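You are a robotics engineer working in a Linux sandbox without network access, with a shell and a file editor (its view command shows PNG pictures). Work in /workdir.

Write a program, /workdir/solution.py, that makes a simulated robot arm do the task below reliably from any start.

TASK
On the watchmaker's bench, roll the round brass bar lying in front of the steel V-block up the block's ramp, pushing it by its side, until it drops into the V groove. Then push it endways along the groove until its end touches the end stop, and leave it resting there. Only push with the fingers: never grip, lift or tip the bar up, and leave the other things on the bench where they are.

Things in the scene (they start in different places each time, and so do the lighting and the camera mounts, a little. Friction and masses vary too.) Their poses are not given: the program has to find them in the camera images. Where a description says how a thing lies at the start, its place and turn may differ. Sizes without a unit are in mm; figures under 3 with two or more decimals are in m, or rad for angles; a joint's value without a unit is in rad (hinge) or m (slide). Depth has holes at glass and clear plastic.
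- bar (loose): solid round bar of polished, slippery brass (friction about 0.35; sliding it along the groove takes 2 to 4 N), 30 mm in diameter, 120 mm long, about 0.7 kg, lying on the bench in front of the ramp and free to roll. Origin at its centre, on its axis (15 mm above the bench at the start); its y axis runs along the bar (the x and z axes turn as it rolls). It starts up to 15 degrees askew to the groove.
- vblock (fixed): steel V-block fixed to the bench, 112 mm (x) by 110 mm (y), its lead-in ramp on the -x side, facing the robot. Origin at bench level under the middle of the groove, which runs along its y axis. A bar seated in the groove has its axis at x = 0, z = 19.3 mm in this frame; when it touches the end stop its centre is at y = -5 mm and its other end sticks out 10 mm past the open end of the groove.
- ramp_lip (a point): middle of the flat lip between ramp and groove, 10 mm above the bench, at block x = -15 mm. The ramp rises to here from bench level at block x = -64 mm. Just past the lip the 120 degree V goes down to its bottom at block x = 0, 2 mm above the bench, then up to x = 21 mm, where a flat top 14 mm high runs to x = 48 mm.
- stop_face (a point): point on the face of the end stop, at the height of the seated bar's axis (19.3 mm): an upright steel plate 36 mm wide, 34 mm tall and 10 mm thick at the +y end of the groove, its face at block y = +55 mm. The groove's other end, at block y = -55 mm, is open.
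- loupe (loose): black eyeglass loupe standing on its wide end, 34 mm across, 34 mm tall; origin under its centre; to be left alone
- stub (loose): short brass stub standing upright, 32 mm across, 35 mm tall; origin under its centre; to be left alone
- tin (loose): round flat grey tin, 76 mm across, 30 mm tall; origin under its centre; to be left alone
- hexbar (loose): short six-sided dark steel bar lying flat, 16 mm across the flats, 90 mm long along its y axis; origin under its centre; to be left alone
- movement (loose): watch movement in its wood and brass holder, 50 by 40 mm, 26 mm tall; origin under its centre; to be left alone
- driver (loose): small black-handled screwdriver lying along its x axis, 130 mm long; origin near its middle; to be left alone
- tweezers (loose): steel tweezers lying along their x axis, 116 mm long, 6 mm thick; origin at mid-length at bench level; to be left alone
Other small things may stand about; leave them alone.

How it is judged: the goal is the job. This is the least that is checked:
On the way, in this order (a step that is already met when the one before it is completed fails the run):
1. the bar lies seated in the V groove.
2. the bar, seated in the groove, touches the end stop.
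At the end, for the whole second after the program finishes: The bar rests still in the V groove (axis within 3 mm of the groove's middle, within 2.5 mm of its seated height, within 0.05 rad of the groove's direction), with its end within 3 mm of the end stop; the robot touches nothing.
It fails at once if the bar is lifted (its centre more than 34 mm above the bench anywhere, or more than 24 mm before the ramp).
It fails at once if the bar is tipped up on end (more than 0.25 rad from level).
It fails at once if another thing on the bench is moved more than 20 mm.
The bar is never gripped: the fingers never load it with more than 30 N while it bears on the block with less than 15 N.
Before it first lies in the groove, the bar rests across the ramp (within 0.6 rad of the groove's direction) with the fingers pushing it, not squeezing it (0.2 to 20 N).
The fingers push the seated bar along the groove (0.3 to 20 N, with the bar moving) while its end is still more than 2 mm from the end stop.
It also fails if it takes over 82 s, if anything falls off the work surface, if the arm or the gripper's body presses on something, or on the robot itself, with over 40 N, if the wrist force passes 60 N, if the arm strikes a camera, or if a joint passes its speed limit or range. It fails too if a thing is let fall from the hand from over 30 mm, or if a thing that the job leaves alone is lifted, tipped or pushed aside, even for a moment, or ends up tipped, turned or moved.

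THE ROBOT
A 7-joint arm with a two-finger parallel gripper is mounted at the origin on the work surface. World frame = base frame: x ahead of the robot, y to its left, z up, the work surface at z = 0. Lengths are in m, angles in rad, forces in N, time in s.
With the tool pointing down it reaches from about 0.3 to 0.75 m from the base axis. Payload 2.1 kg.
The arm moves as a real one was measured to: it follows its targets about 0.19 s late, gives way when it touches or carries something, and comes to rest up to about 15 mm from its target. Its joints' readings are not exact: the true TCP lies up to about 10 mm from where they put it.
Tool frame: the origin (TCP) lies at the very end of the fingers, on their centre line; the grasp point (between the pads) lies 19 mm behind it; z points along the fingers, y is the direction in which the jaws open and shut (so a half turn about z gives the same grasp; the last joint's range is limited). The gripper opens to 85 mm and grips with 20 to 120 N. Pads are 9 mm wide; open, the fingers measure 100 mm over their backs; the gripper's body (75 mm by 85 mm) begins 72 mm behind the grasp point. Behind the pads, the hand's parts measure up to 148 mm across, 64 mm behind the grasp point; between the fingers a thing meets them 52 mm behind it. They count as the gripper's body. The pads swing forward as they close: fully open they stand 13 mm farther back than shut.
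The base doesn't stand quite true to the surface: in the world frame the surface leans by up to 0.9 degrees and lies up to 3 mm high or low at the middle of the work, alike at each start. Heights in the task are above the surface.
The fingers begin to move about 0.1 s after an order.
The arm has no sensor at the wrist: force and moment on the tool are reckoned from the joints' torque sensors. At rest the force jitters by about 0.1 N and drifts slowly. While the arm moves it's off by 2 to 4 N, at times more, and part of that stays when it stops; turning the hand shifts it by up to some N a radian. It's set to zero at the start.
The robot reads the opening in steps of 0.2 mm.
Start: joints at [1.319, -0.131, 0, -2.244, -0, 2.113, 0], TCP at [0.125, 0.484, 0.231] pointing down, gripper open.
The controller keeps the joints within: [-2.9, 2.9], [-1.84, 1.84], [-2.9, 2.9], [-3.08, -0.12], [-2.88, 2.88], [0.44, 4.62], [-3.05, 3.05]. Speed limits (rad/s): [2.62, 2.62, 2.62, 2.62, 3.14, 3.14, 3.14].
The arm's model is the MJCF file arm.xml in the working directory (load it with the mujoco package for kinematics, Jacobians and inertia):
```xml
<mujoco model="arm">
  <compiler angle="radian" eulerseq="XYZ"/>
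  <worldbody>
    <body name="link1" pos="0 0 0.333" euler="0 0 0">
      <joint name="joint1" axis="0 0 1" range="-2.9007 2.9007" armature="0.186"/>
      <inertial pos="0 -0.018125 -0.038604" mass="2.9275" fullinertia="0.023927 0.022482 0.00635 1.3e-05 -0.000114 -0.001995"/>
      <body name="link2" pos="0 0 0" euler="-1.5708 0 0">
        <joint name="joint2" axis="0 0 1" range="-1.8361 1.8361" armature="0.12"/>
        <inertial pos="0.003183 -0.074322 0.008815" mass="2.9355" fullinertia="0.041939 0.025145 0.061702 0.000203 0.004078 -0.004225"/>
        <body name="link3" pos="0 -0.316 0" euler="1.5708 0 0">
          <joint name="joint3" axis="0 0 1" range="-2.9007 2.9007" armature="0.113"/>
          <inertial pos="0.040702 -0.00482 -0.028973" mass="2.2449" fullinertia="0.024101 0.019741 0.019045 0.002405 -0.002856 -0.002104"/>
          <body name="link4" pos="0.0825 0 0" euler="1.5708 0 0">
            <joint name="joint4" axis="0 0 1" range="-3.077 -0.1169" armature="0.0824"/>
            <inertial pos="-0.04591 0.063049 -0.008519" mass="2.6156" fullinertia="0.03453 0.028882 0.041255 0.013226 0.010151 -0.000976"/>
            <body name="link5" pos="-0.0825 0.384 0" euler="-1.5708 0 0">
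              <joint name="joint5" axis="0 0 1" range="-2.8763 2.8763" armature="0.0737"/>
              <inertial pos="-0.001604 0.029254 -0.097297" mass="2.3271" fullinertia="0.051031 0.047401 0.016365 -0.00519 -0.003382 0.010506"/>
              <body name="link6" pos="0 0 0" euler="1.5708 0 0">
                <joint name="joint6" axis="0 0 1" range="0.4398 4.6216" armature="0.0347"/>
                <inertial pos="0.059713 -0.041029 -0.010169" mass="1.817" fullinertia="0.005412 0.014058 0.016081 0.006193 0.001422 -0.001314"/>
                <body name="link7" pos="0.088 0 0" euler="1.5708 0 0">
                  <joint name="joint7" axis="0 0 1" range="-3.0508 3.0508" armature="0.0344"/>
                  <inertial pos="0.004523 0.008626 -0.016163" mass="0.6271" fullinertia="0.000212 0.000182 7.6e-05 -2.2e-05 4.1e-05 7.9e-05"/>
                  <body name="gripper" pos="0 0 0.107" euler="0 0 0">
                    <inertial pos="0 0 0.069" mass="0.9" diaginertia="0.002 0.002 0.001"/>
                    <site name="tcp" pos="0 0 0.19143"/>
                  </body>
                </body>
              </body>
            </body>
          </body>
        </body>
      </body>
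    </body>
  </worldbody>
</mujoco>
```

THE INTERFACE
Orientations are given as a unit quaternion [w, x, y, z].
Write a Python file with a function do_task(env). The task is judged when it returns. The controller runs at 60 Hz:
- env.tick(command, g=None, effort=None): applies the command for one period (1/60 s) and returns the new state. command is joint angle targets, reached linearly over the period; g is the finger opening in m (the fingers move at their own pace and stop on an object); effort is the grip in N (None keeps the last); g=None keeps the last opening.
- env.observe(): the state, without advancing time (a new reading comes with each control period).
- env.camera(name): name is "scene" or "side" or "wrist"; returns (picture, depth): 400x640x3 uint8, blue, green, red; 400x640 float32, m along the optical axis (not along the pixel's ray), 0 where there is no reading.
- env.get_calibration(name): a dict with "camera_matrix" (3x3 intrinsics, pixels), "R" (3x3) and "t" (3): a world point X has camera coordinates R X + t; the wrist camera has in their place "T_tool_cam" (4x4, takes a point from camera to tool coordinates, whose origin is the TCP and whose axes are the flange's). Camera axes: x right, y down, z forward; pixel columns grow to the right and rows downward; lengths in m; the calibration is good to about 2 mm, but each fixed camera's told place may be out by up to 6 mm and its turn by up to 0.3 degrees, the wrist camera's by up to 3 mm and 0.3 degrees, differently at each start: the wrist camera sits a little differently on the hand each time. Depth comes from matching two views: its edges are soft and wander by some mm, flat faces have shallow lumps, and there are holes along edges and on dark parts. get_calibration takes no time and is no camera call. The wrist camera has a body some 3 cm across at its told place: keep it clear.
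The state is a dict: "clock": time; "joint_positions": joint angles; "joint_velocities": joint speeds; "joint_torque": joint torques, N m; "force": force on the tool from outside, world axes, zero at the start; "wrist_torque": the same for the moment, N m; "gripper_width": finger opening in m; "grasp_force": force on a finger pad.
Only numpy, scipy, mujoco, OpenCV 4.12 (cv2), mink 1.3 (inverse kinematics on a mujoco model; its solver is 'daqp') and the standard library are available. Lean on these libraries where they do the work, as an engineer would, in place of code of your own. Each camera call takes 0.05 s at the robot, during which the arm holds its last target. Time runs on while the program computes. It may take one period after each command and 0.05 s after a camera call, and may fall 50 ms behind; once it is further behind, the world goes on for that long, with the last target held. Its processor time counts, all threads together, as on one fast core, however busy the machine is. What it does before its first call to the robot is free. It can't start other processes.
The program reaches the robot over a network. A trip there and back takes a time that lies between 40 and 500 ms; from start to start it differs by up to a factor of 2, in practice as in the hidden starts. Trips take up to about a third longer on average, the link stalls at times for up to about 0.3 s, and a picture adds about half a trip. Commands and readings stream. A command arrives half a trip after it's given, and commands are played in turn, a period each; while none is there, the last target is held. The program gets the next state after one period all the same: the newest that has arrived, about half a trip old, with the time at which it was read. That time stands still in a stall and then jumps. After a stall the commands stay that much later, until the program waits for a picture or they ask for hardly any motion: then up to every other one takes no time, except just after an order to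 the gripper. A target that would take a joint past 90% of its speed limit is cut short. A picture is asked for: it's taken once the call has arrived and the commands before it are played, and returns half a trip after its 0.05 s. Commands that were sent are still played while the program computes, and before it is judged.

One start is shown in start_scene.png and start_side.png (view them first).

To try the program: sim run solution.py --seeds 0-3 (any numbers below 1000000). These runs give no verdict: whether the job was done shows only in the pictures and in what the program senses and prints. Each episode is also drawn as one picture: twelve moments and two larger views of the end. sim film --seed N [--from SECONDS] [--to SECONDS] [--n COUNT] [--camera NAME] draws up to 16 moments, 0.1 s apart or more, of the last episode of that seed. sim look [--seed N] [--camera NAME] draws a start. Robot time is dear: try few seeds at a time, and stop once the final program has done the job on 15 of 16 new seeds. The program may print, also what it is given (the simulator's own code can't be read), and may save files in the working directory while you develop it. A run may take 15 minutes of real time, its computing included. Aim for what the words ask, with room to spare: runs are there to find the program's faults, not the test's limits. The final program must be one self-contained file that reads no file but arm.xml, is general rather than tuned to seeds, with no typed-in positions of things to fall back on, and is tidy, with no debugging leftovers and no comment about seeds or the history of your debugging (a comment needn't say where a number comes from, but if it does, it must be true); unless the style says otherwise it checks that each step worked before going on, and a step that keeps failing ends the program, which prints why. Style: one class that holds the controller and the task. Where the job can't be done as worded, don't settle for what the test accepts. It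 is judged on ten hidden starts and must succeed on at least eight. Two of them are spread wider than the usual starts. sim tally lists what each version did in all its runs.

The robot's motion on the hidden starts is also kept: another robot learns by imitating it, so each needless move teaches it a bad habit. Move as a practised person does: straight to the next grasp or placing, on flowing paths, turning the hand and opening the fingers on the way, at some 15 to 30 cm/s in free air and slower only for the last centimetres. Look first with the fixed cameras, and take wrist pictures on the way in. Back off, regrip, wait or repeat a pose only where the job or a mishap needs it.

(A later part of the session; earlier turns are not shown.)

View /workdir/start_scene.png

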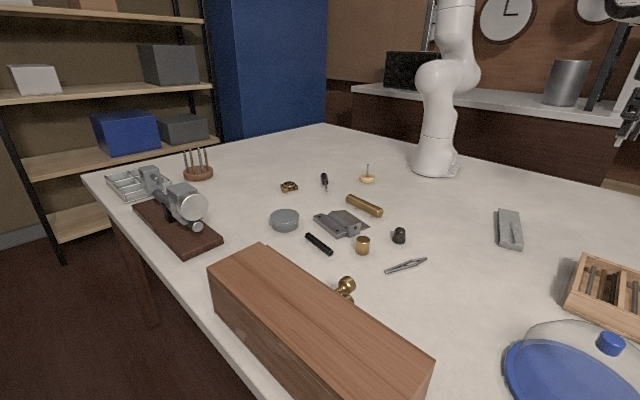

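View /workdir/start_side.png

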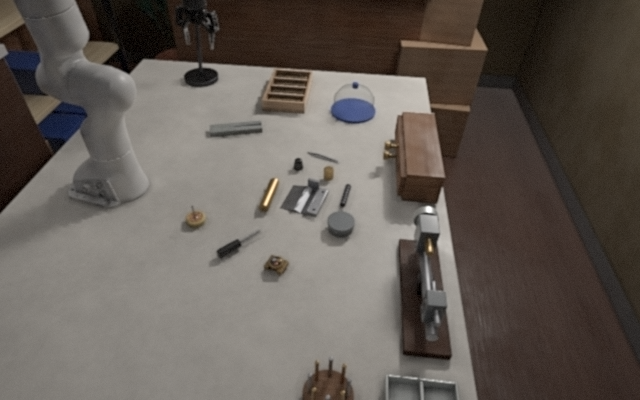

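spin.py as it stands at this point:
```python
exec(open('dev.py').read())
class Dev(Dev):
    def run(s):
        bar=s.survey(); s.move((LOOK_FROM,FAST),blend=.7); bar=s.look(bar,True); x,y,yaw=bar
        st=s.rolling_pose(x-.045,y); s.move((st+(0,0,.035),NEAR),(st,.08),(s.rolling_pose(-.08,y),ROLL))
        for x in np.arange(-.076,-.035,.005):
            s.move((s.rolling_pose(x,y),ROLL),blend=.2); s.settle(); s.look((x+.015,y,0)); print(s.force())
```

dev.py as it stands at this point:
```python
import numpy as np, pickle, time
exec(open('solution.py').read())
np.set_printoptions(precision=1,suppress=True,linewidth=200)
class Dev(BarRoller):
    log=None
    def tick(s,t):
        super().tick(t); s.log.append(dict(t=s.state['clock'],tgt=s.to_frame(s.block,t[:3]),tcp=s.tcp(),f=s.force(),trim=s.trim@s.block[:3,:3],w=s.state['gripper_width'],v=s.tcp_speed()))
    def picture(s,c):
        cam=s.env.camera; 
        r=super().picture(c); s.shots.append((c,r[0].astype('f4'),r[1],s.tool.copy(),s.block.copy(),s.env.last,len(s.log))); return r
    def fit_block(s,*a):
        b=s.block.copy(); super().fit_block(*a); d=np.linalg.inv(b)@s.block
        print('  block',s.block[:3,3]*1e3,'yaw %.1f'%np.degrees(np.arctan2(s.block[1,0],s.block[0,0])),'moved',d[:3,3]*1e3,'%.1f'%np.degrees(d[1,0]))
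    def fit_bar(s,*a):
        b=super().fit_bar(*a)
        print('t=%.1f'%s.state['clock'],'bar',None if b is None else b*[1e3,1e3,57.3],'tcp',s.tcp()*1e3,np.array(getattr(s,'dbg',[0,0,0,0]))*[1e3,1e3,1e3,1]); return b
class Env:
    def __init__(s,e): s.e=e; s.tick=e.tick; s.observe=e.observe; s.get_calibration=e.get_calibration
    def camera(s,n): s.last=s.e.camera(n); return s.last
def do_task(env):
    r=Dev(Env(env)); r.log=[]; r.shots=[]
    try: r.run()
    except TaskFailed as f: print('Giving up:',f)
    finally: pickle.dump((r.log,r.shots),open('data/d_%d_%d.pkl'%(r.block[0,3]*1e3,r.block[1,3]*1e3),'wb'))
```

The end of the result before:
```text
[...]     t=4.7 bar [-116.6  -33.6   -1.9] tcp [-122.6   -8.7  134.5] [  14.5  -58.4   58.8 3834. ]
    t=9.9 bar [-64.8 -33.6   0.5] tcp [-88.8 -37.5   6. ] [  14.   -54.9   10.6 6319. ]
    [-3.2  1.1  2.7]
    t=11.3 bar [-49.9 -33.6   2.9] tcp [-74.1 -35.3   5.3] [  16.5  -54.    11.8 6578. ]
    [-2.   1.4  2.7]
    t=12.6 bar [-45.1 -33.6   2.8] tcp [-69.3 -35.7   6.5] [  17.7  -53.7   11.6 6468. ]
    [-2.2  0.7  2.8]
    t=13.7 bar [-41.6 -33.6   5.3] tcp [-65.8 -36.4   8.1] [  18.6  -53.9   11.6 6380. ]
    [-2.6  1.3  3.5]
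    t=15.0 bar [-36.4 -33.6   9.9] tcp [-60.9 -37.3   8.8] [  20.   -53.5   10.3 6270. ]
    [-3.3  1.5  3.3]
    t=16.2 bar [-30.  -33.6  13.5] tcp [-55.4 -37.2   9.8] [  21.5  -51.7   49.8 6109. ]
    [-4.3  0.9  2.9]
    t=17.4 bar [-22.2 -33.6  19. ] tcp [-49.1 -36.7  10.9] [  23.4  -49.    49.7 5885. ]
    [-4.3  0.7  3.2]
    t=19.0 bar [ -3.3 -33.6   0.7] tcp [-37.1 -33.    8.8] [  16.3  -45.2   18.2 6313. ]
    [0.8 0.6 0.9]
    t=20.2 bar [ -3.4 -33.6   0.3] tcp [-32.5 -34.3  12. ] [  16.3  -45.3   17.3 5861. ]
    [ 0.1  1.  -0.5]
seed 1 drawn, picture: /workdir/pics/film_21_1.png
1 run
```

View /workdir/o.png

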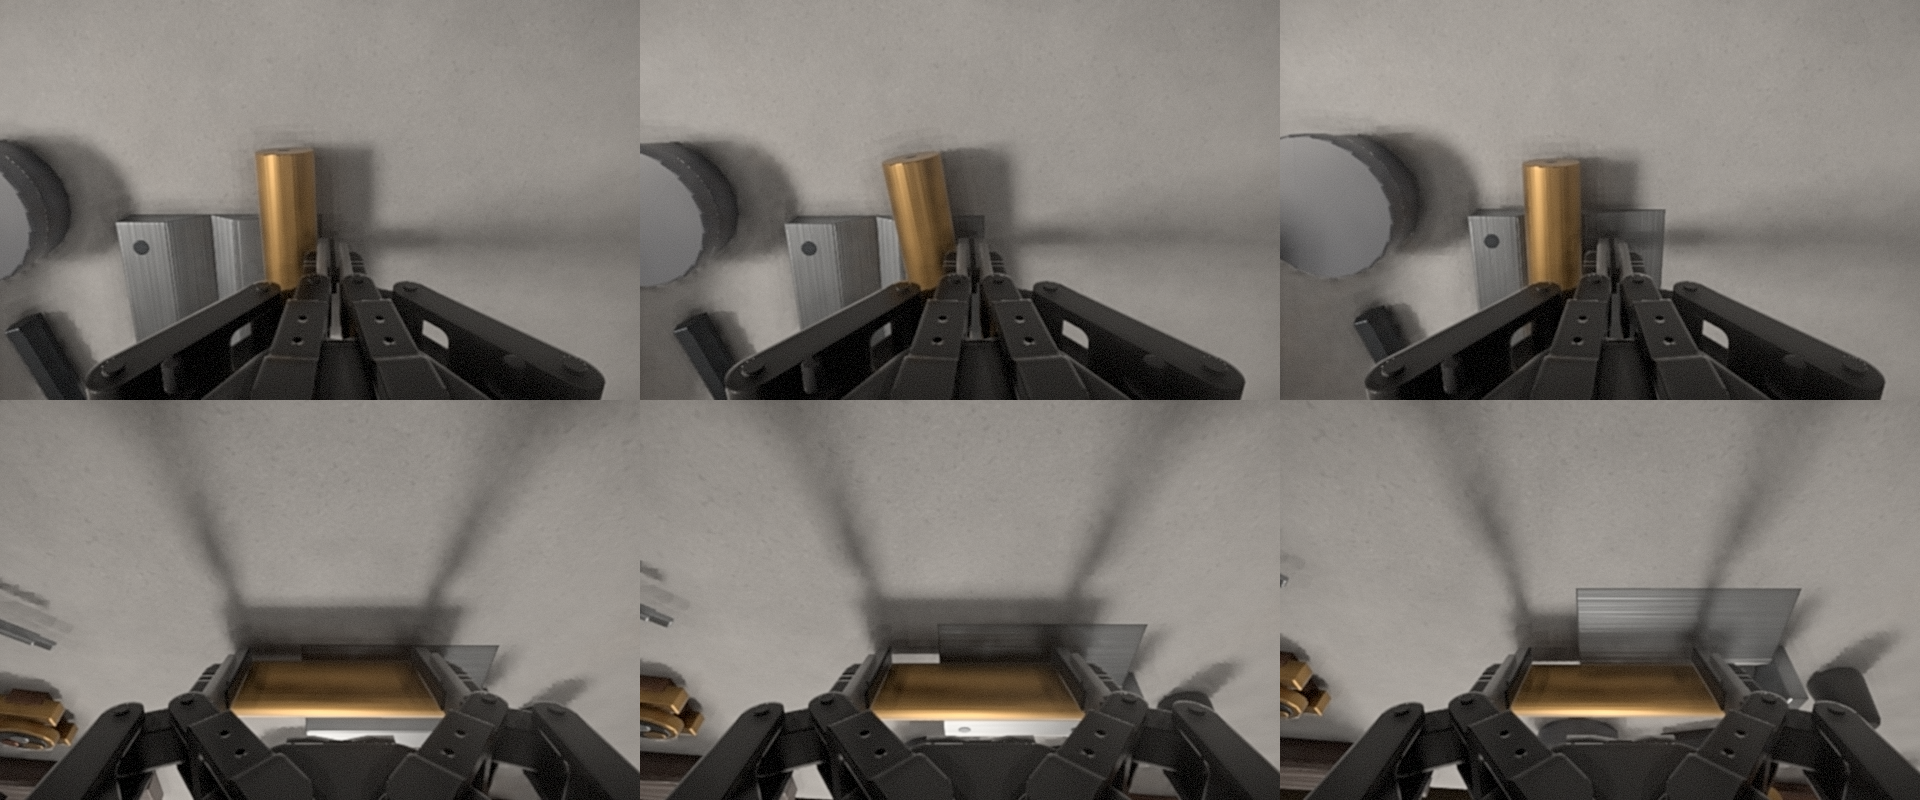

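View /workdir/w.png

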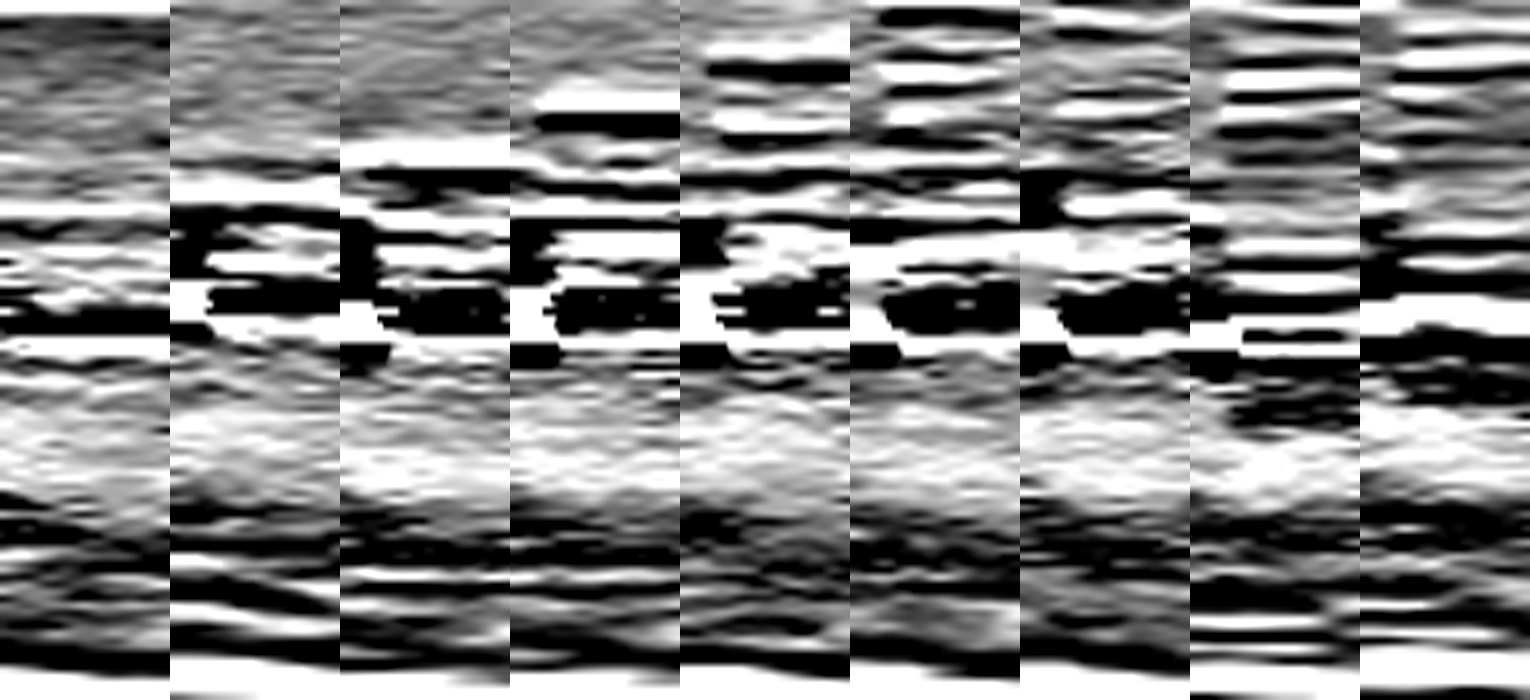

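```bash
cd /workdir; cat > turn.py <<'E'
import pickle,sys,glob,numpy as np,cv2
from scipy.ndimage import gaussian_filter1d as g
exec(open('solution.py').read())
cal=pickle.load(open(glob.glob('data/g_*')[0],'rb'))['wrist_cal'];K=cal['camera_matrix']
def strips(f,lo,hi):
    log,shots=pickle.load(open(f,'rb')); out=[];xs=[]
    for c,pts,brass,tool,block,(im,dep),i in shots[lo:hi]:
        P=BarRoller.to_frame(block,pts[brass]); t=BarRoller.to_frame(block,tool[:3,3]); P=P[(abs(P[:,1]-t[1])<.03)&(abs(P[:,0]-t[0]-.02)<.04)&(P[:,2]>.012)]
        r=least_squares(lambda a:np.hypot(P[:,0]-a[0]-a[2]*(P[:,1]-t[1]),P[:,2]-a[1])-.015,[np.median(P[:,0]),.015,0],loss='soft_l1',f_scale=.001).x
        th,y=np.meshgrid(np.radians(np.arange(-95,35,.5)),np.arange(-.02,.02,.0003),indexing='ij')
        X=np.stack([r[0]+r[2]*y+.015*np.sin(th),t[1]+y,r[1]+.015*np.cos(th)],-1)@block[:3,:3].T+block[:3,3]
        p=BarRoller.to_frame(tool@cal['T_tool_cam'],X)@K.T; p=(p[...,:2]/p[...,2:]).astype('f4')
        a=np.log(cv2.remap(im.astype('f4').sum(2),p[...,0],p[...,1],2).mean(1)+5); out.append(a-g(a,12)); xs.append(r[0])
    return np.array(out),np.array(xs)
if __name__=='__main__':
  ims=[]
  for f in sys.argv[1:]:
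    S,xs=strips(f,4,10); ims.append(cv2.resize(np.clip(128+S.T*3000,0,255).astype('u1'),(480,780),interpolation=0)); print(f)
    for i in range(len(S)-1):
        sh=np.arange(-10,70); cc=[np.corrcoef(S[i,40:170],S[i+1,40+k:170+k])[0,1] for k in sh]; e=np.degrees((xs[i+1]-xs[i])/.98/.015)
        print('rolling would be %.0f best %.1f corr %.2f | at 0: %.2f at roll: %.2f'%(e,sh[np.argmax(cc)]/2,max(cc),cc[10],max(cc[min(int(2*e)+7,75):int(2*e)+14])))
  cv2.imwrite('o.png',np.hstack([np.pad(i,((0,0),(0,30))) for i in ims]))
E
ls -t data | head -5; sim run spin.py --seeds 1 >/dev/null; python turn.py data/d_628_46.pkl data/B.pkl
```

View /workdir/o.png

```text
A.pkl
d_628_46.pkl
B.pkl
d_575_-43.pkl
d_625_45.pkl
data/d_628_46.pkl
rolling would be 21 best -1.0 corr 0.97 | at 0: 0.95 at roll: -0.20
rolling would be 19 best 0.5 corr 0.98 | at 0: 0.98 at roll: -0.46
rolling would be 19 best 0.0 corr 0.99 | at 0: 0.99 at roll: -0.42
rolling would be 20 best 0.5 corr 0.99 | at 0: 0.99 at roll: -0.37
rolling would be 23 best -0.5 corr 0.99 | at 0: 0.98 at roll: 0.02
data/B.pkl
rolling would be 22 best -4.0 corr 0.66 | at 0: 0.45 at roll: 0.07
rolling would be 20 best 0.5 corr 0.96 | at 0: 0.94 at roll: 0.02
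rolling would be 20 best 0.5 corr 0.77 | at 0: 0.77 at roll: 0.04
rolling would be 19 best -0.5 corr 0.86 | at 0: 0.84 at roll: -0.11
rolling would be 19 best -2.0 corr 0.90 | at 0: 0.86 at roll: -0.11
```

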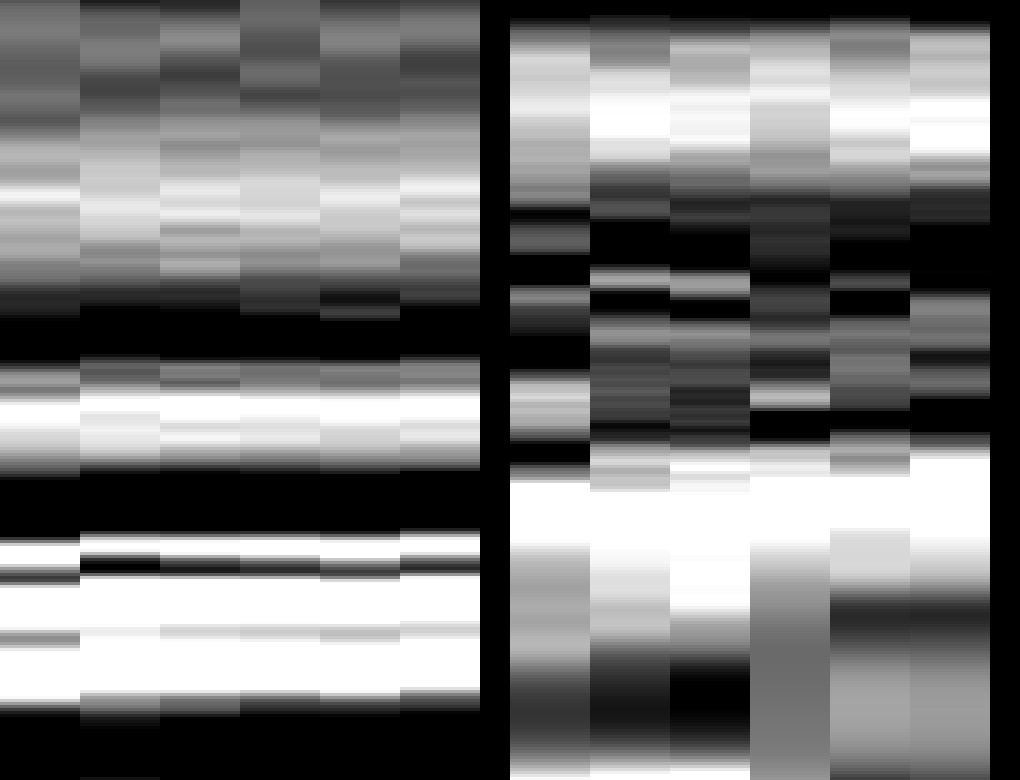

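```bash
cd /workdir; cat > turn2.py <<'E'
from turn import *
ims=[]
for f in sys.argv[1:]:
    S,xs=strips(f,3,10); S=S-g(S,6,axis=1); D=S-np.median(S,0); print(f)
    for A in (S,D): ims.append(cv2.resize(np.clip(128+A.T*5000,0,255).astype('u1'),(420,780),interpolation=0))
    for i in range(len(S)-1):
        sh=np.arange(-10,80); cc=[np.corrcoef(D[i,40:150],D[i+1,40+k:150+k])[0,1] for k in sh]; e=np.degrees((xs[i+1]-xs[i])/.98/.015)
        print('rolling would be %.0f best %.1f corr %.2f | at 0: %.2f rms %.4f'%(e,sh[np.argmax(cc)]/2,max(cc),cc[10],(S[i+1]-S[i])[40:190].std()))
cv2.imwrite('o.png',np.hstack([np.pad(i,((0,0),(0,30))) for i in ims]))
E
python turn2.py data/d_628_46.pkl data/B.pkl
```

View /workdir/o.png

```text
data/d_628_46.pkl
rolling would be 47 best 0.0 corr 0.57 | at 0: 0.57 rms 0.0123
rolling would be 21 best 33.5 corr 0.68 | at 0: -0.32 rms 0.0174
rolling would be 19 best 16.5 corr 0.39 | at 0: -0.20 rms 0.0062
rolling would be 19 best 7.0 corr 0.40 | at 0: 0.09 rms 0.0041
rolling would be 20 best 35.0 corr 0.44 | at 0: 0.03 rms 0.0054
rolling would be 23 best 7.0 corr 0.65 | at 0: -0.41 rms 0.0086
data/B.pkl
rolling would be 36 best 0.0 corr 0.59 | at 0: 0.59 rms 0.0119
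rolling would be 22 best 5.0 corr 0.67 | at 0: -0.57 rms 0.0211
rolling would be 20 best 1.0 corr 0.81 | at 0: 0.61 rms 0.0087
rolling would be 20 best 19.5 corr 0.79 | at 0: -0.41 rms 0.0158
rolling would be 19 best 16.5 corr 0.46 | at 0: -0.10 rms 0.0140
rolling would be 19 best 18.0 corr 0.60 | at 0: -0.19 rms 0.0141
```

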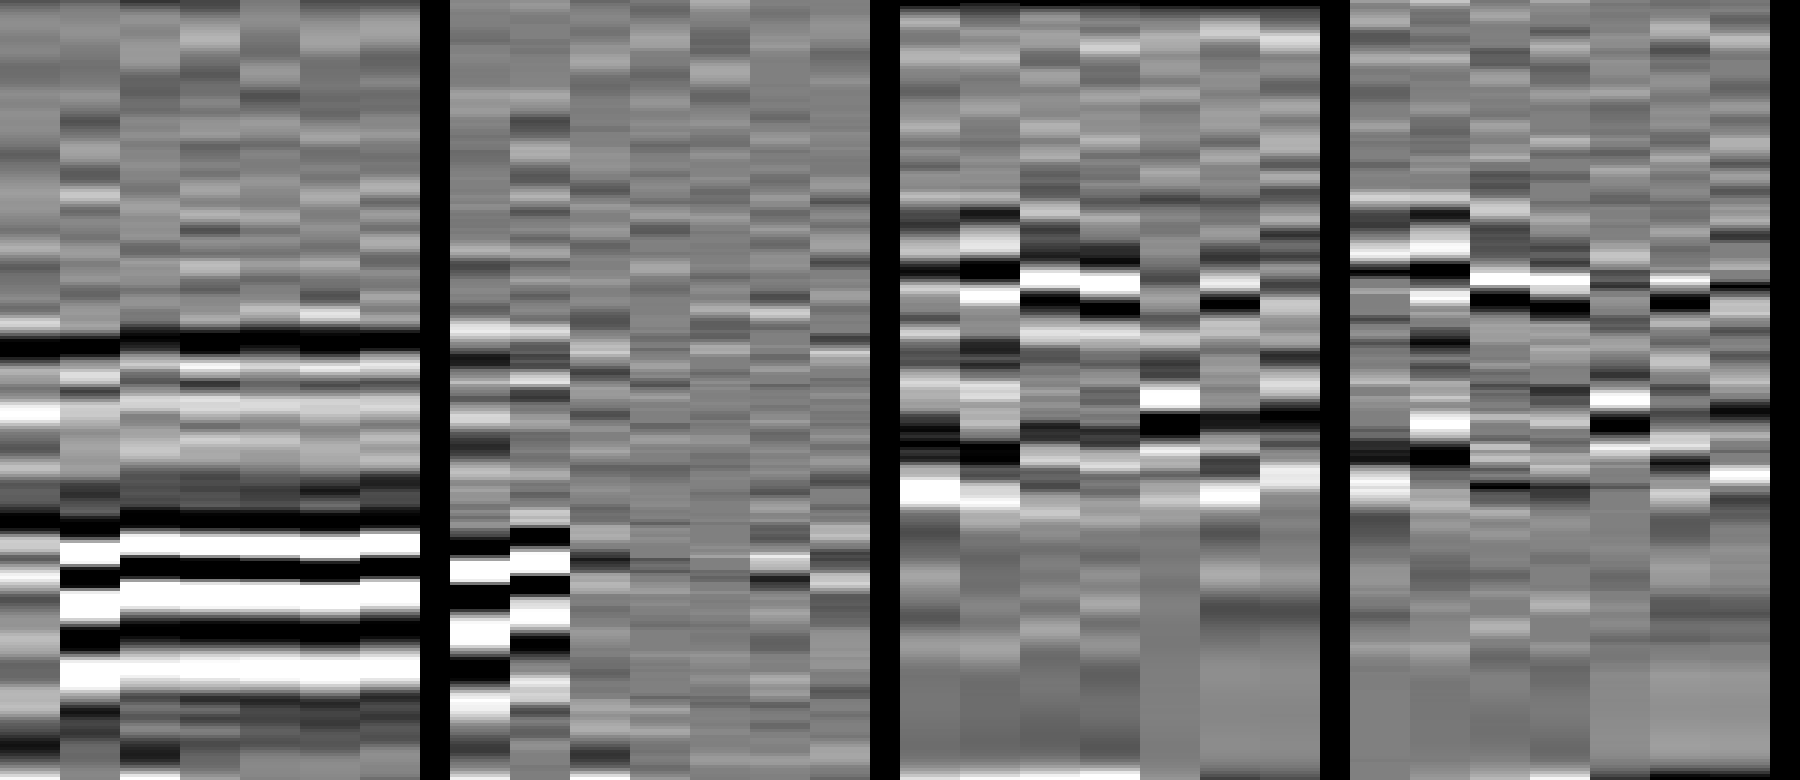

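```bash
cd /workdir; cat > spinC.py <<'E'
exec(open('dev.py').read())
class Dev(Dev):
    def run(s):
        bar=s.survey(); s.move((LOOK_FROM,FAST),blend=.7); bar=s.look(bar,True); x,y,yaw=bar
        def P(x,t):
            t=np.radians(t); s.extra=Rotation.from_euler('y',-t)
            d=np.array([np.sin(t),0,-np.cos(t)]); n=np.array([np.cos(t),0,np.sin(t)])
            c=np.array([x,y,np.interp(x,PROFILE_X[:2],PROFILE_Z[:2])+.0153-.003])
            return c-.0235*n+(.013+.004)*d
        st=P(x-.025,0); s.move((st+(0,0,.035),NEAR),(st,.06)); y+=np.tan(yaw)*.04; s.move((P(-.056,0),ROLL))
        for t in (0,15,25,35):
            s.move((P(-.056,t),.02)); s.move((P(-.052,t),.02)); s.settle(); F=[]
            for x in np.arange(-.050,-.0255,.0015):
                s.move((P(x,t),.02),blend=.1); p=s.picture('wrist'); F.append(s.force())
            print(t,np.mean(F[3:],0)); s.fit_bar(*p,(x,y,0))
            s.move((P(-.056,t),.03)); print('back',s.force())
E
sim run spinC.py --seeds 2; cp data/$(ls -t data | head -1) data/C.pkl
cat > kymo.py <<'E'
from turn import *
ims=[]
for k in range(4):
    S,xs=strips(sys.argv[1],3+17*k,20+17*k); S=S-g(S,8,axis=1); D=S-np.mean(S,0); print((xs*1e3).round(1))
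    ims.append(np.vstack([cv2.resize(np.clip(128+A.T*5000,0,255).astype('u1'),(425,520),interpolation=0) for A in (S,D)]))
cv2.imwrite('o.png',np.hstack([np.pad(i,((0,0),(0,30))) for i in ims]))
E
python kymo.py data/C.pkl
```

View /workdir/o.png

```text
seed 2: stopped at 60.68 s: the program stopped with an error, or used up its computing time (60.68 s, 0.38 s of it while the program computed)
  peaks (forces smoothed over 0.04 s; joint_speed as a share of its limit): {'wrist_N': 15.15, 'joint_speed': 0.74}
  printed:
    Traceback (most recent call last):
      File "<string>", line 24, in do_task
    OSError: [Errno 27] File too large
      block [575.3  44.    6. ] yaw -14.1 moved [11.8 -2.5  6. ] 0.9
    t=4.3 bar [-107.8  -27.9  -12.2] tcp [-123.2  -10.   134.5] [  14.5  -56.3   60.3 3781. ]
    0 [-10.1  -1.8   7.4]
    t=19.8 bar [-32.9 -36.5  -0.5] tcp [-57.1 -37.2   2. ] [   19.8   -46.3    52.5 10018. ]
    back [-3.3  0.   1.4]
    15 [-7.4 -4.1  2.3]
    t=33.1 bar [-32.6 -36.5   0.1] tcp [-51.3 -35.2   0.5] [  21.3  -44.8   55.6 9043. ]
    back [-1.3 -2.3 -0.8]
    25 [-7.1 -2.1  1. ]
    t=46.3 bar [-29.5 -36.5   0.5] tcp [-43.7 -37.   -5.9] [  21.6  -45.9   52.3 8712. ]
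    back [ 0.8 -2.4  2.8]
    35 [-4.4 -5.5  4.2]
    t=59.2 bar [-45.2 -36.5   0.6] tcp [-55.2 -37.4 -10.5] [  18.4  -46.3   52.8 8081. ]
    back [-7.9 -5.8  9.6]
seed 2 drawn, picture: /workdir/pics/film_23_2.png
1 run
Traceback (most recent call last):
  File "/workdir/kymo.py", line 4, in <module>
    S,xs=strips(sys.argv[1],3+17*k,20+17*k); S=S-g(S,8,axis=1); D=S-np.mean(S,0); print((xs*1e3).round(1))
         ~~~~~~^^^^^^^^^^^^^^^^^^^^^^^^^^^^
  File "/workdir/turn.py", line 6, in strips
    log,shots=pickle.load(open(f,'rb')); out=[];xs=[]
              ~~~~~~~~~~~^^^^^^^^^^^^^^
_pickle.UnpicklingError: pickle data was truncated
```

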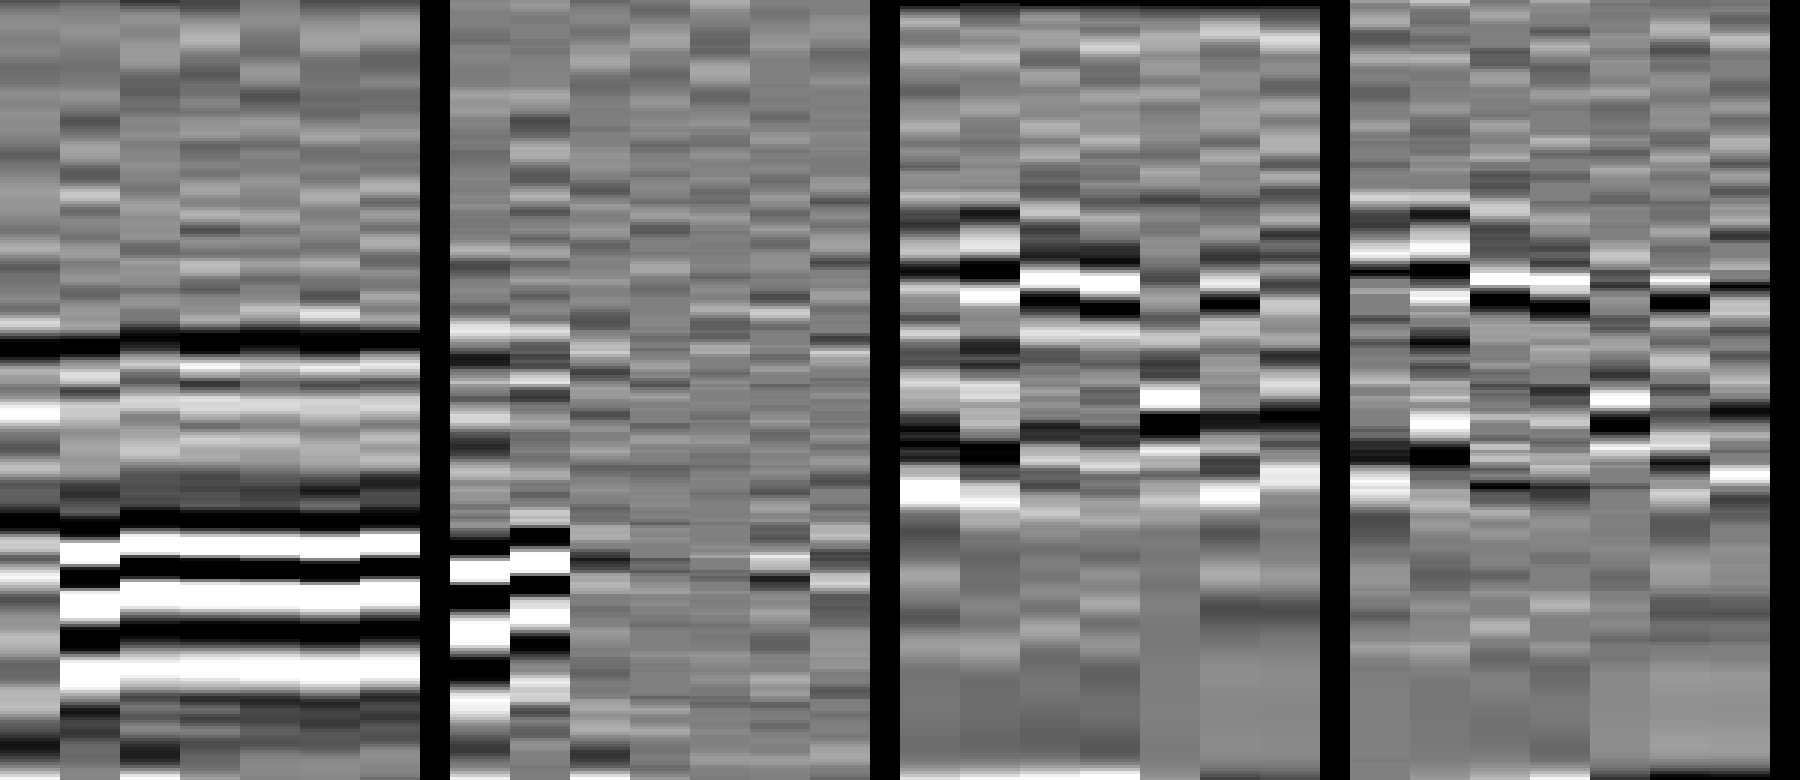

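```bash
cd /workdir; rm data/C.pkl data/d_575_44.pkl; python - <<'E'
s=open('dev.py').read()
s=s.replace("r[0].astype('f4'),r[1],","r[0][r[1]].astype('f4'),r[1][r[1]],").replace("s.env.last,len","(s.env.last[0],None if len(s.shots)>7 else s.env.last[1]),len")
open('dev.py','w').write(s)
s=open('spinC.py').read()
s=s.replace("(0,15,25,35)","(15,22,30)").replace("(.013+.004)*d","(.013+(.002 if t<25 else -.001))*d")
open('spinC.py','w').write(s)
E
sed -i 's/range(4)/range(3)/' kymo.py
sim run spinC.py --seeds 2; cp data/$(ls -t data | head -1) data/C.pkl; python kymo.py data/C.pkl
```

View /workdir/o.png

```text
seed 2: ran (48.53 s, 0.17 s of it while the program computed)
  peaks (forces smoothed over 0.04 s; joint_speed as a share of its limit): {'wrist_N': 10.27, 'joint_speed': 0.74}
  printed:
      block [575.3  44.4   6.1] yaw -13.9 moved [11.8 -2.1  6.1] 1.1
    t=4.2 bar [-107.8  -27.8  -12.3] tcp [-123.1   -9.6  134.5] [  14.5  -56.3   60.5 3780. ]
    15 [-7.2 -2.5  1.8]
    t=19.6 bar [-30.2 -36.5   0.2] tcp [-48.8 -35.   -0.6] [  21.7  -44.6   55.8 9203. ]
    back [-2.1 -0.9 -0.6]
    22 [-7.1 -3.1  2.2]
    t=32.6 bar [-30.7 -36.5   0.5] tcp [-46.5 -35.5  -3.3] [  21.5  -44.5   54.7 8829. ]
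    back [-1.9 -2.7 -0.2]
    30 [-6.9 -2.5  0.2]
    t=45.6 bar [-30.9 -36.5   0.5] tcp [-43.3 -36.9  -4.8] [  21.2  -46.1   53.6 8129. ]
    back [ 0.1 -2.2  2.4]
seed 2 drawn, picture: /workdir/pics/film_24_2.png
1 run
[-53.4 -51.8 -50.3 -49.  -47.3 -46.2 -44.7 -43.4 -42.1 -40.7 -39.3 -38.
 -36.6 -35.4 -33.9 -31.8 -30.1]
[-55.9 -53.4 -51.8 -50.3 -48.8 -47.5 -46.1 -44.8 -43.6 -42.2 -39.9 -38.5
 -36.9 -35.8 -33.6 -32.2 -30.5]
[-55.2 -54.4 -53.6 -53.  -50.7 -48.7 -47.1 -45.6 -44.  -42.  -39.9 -37.4
 -35.9 -34.8 -33.5 -32.  -30.8]
rm: cannot remove 'data/d_575_44.pkl': No such file or directory
```

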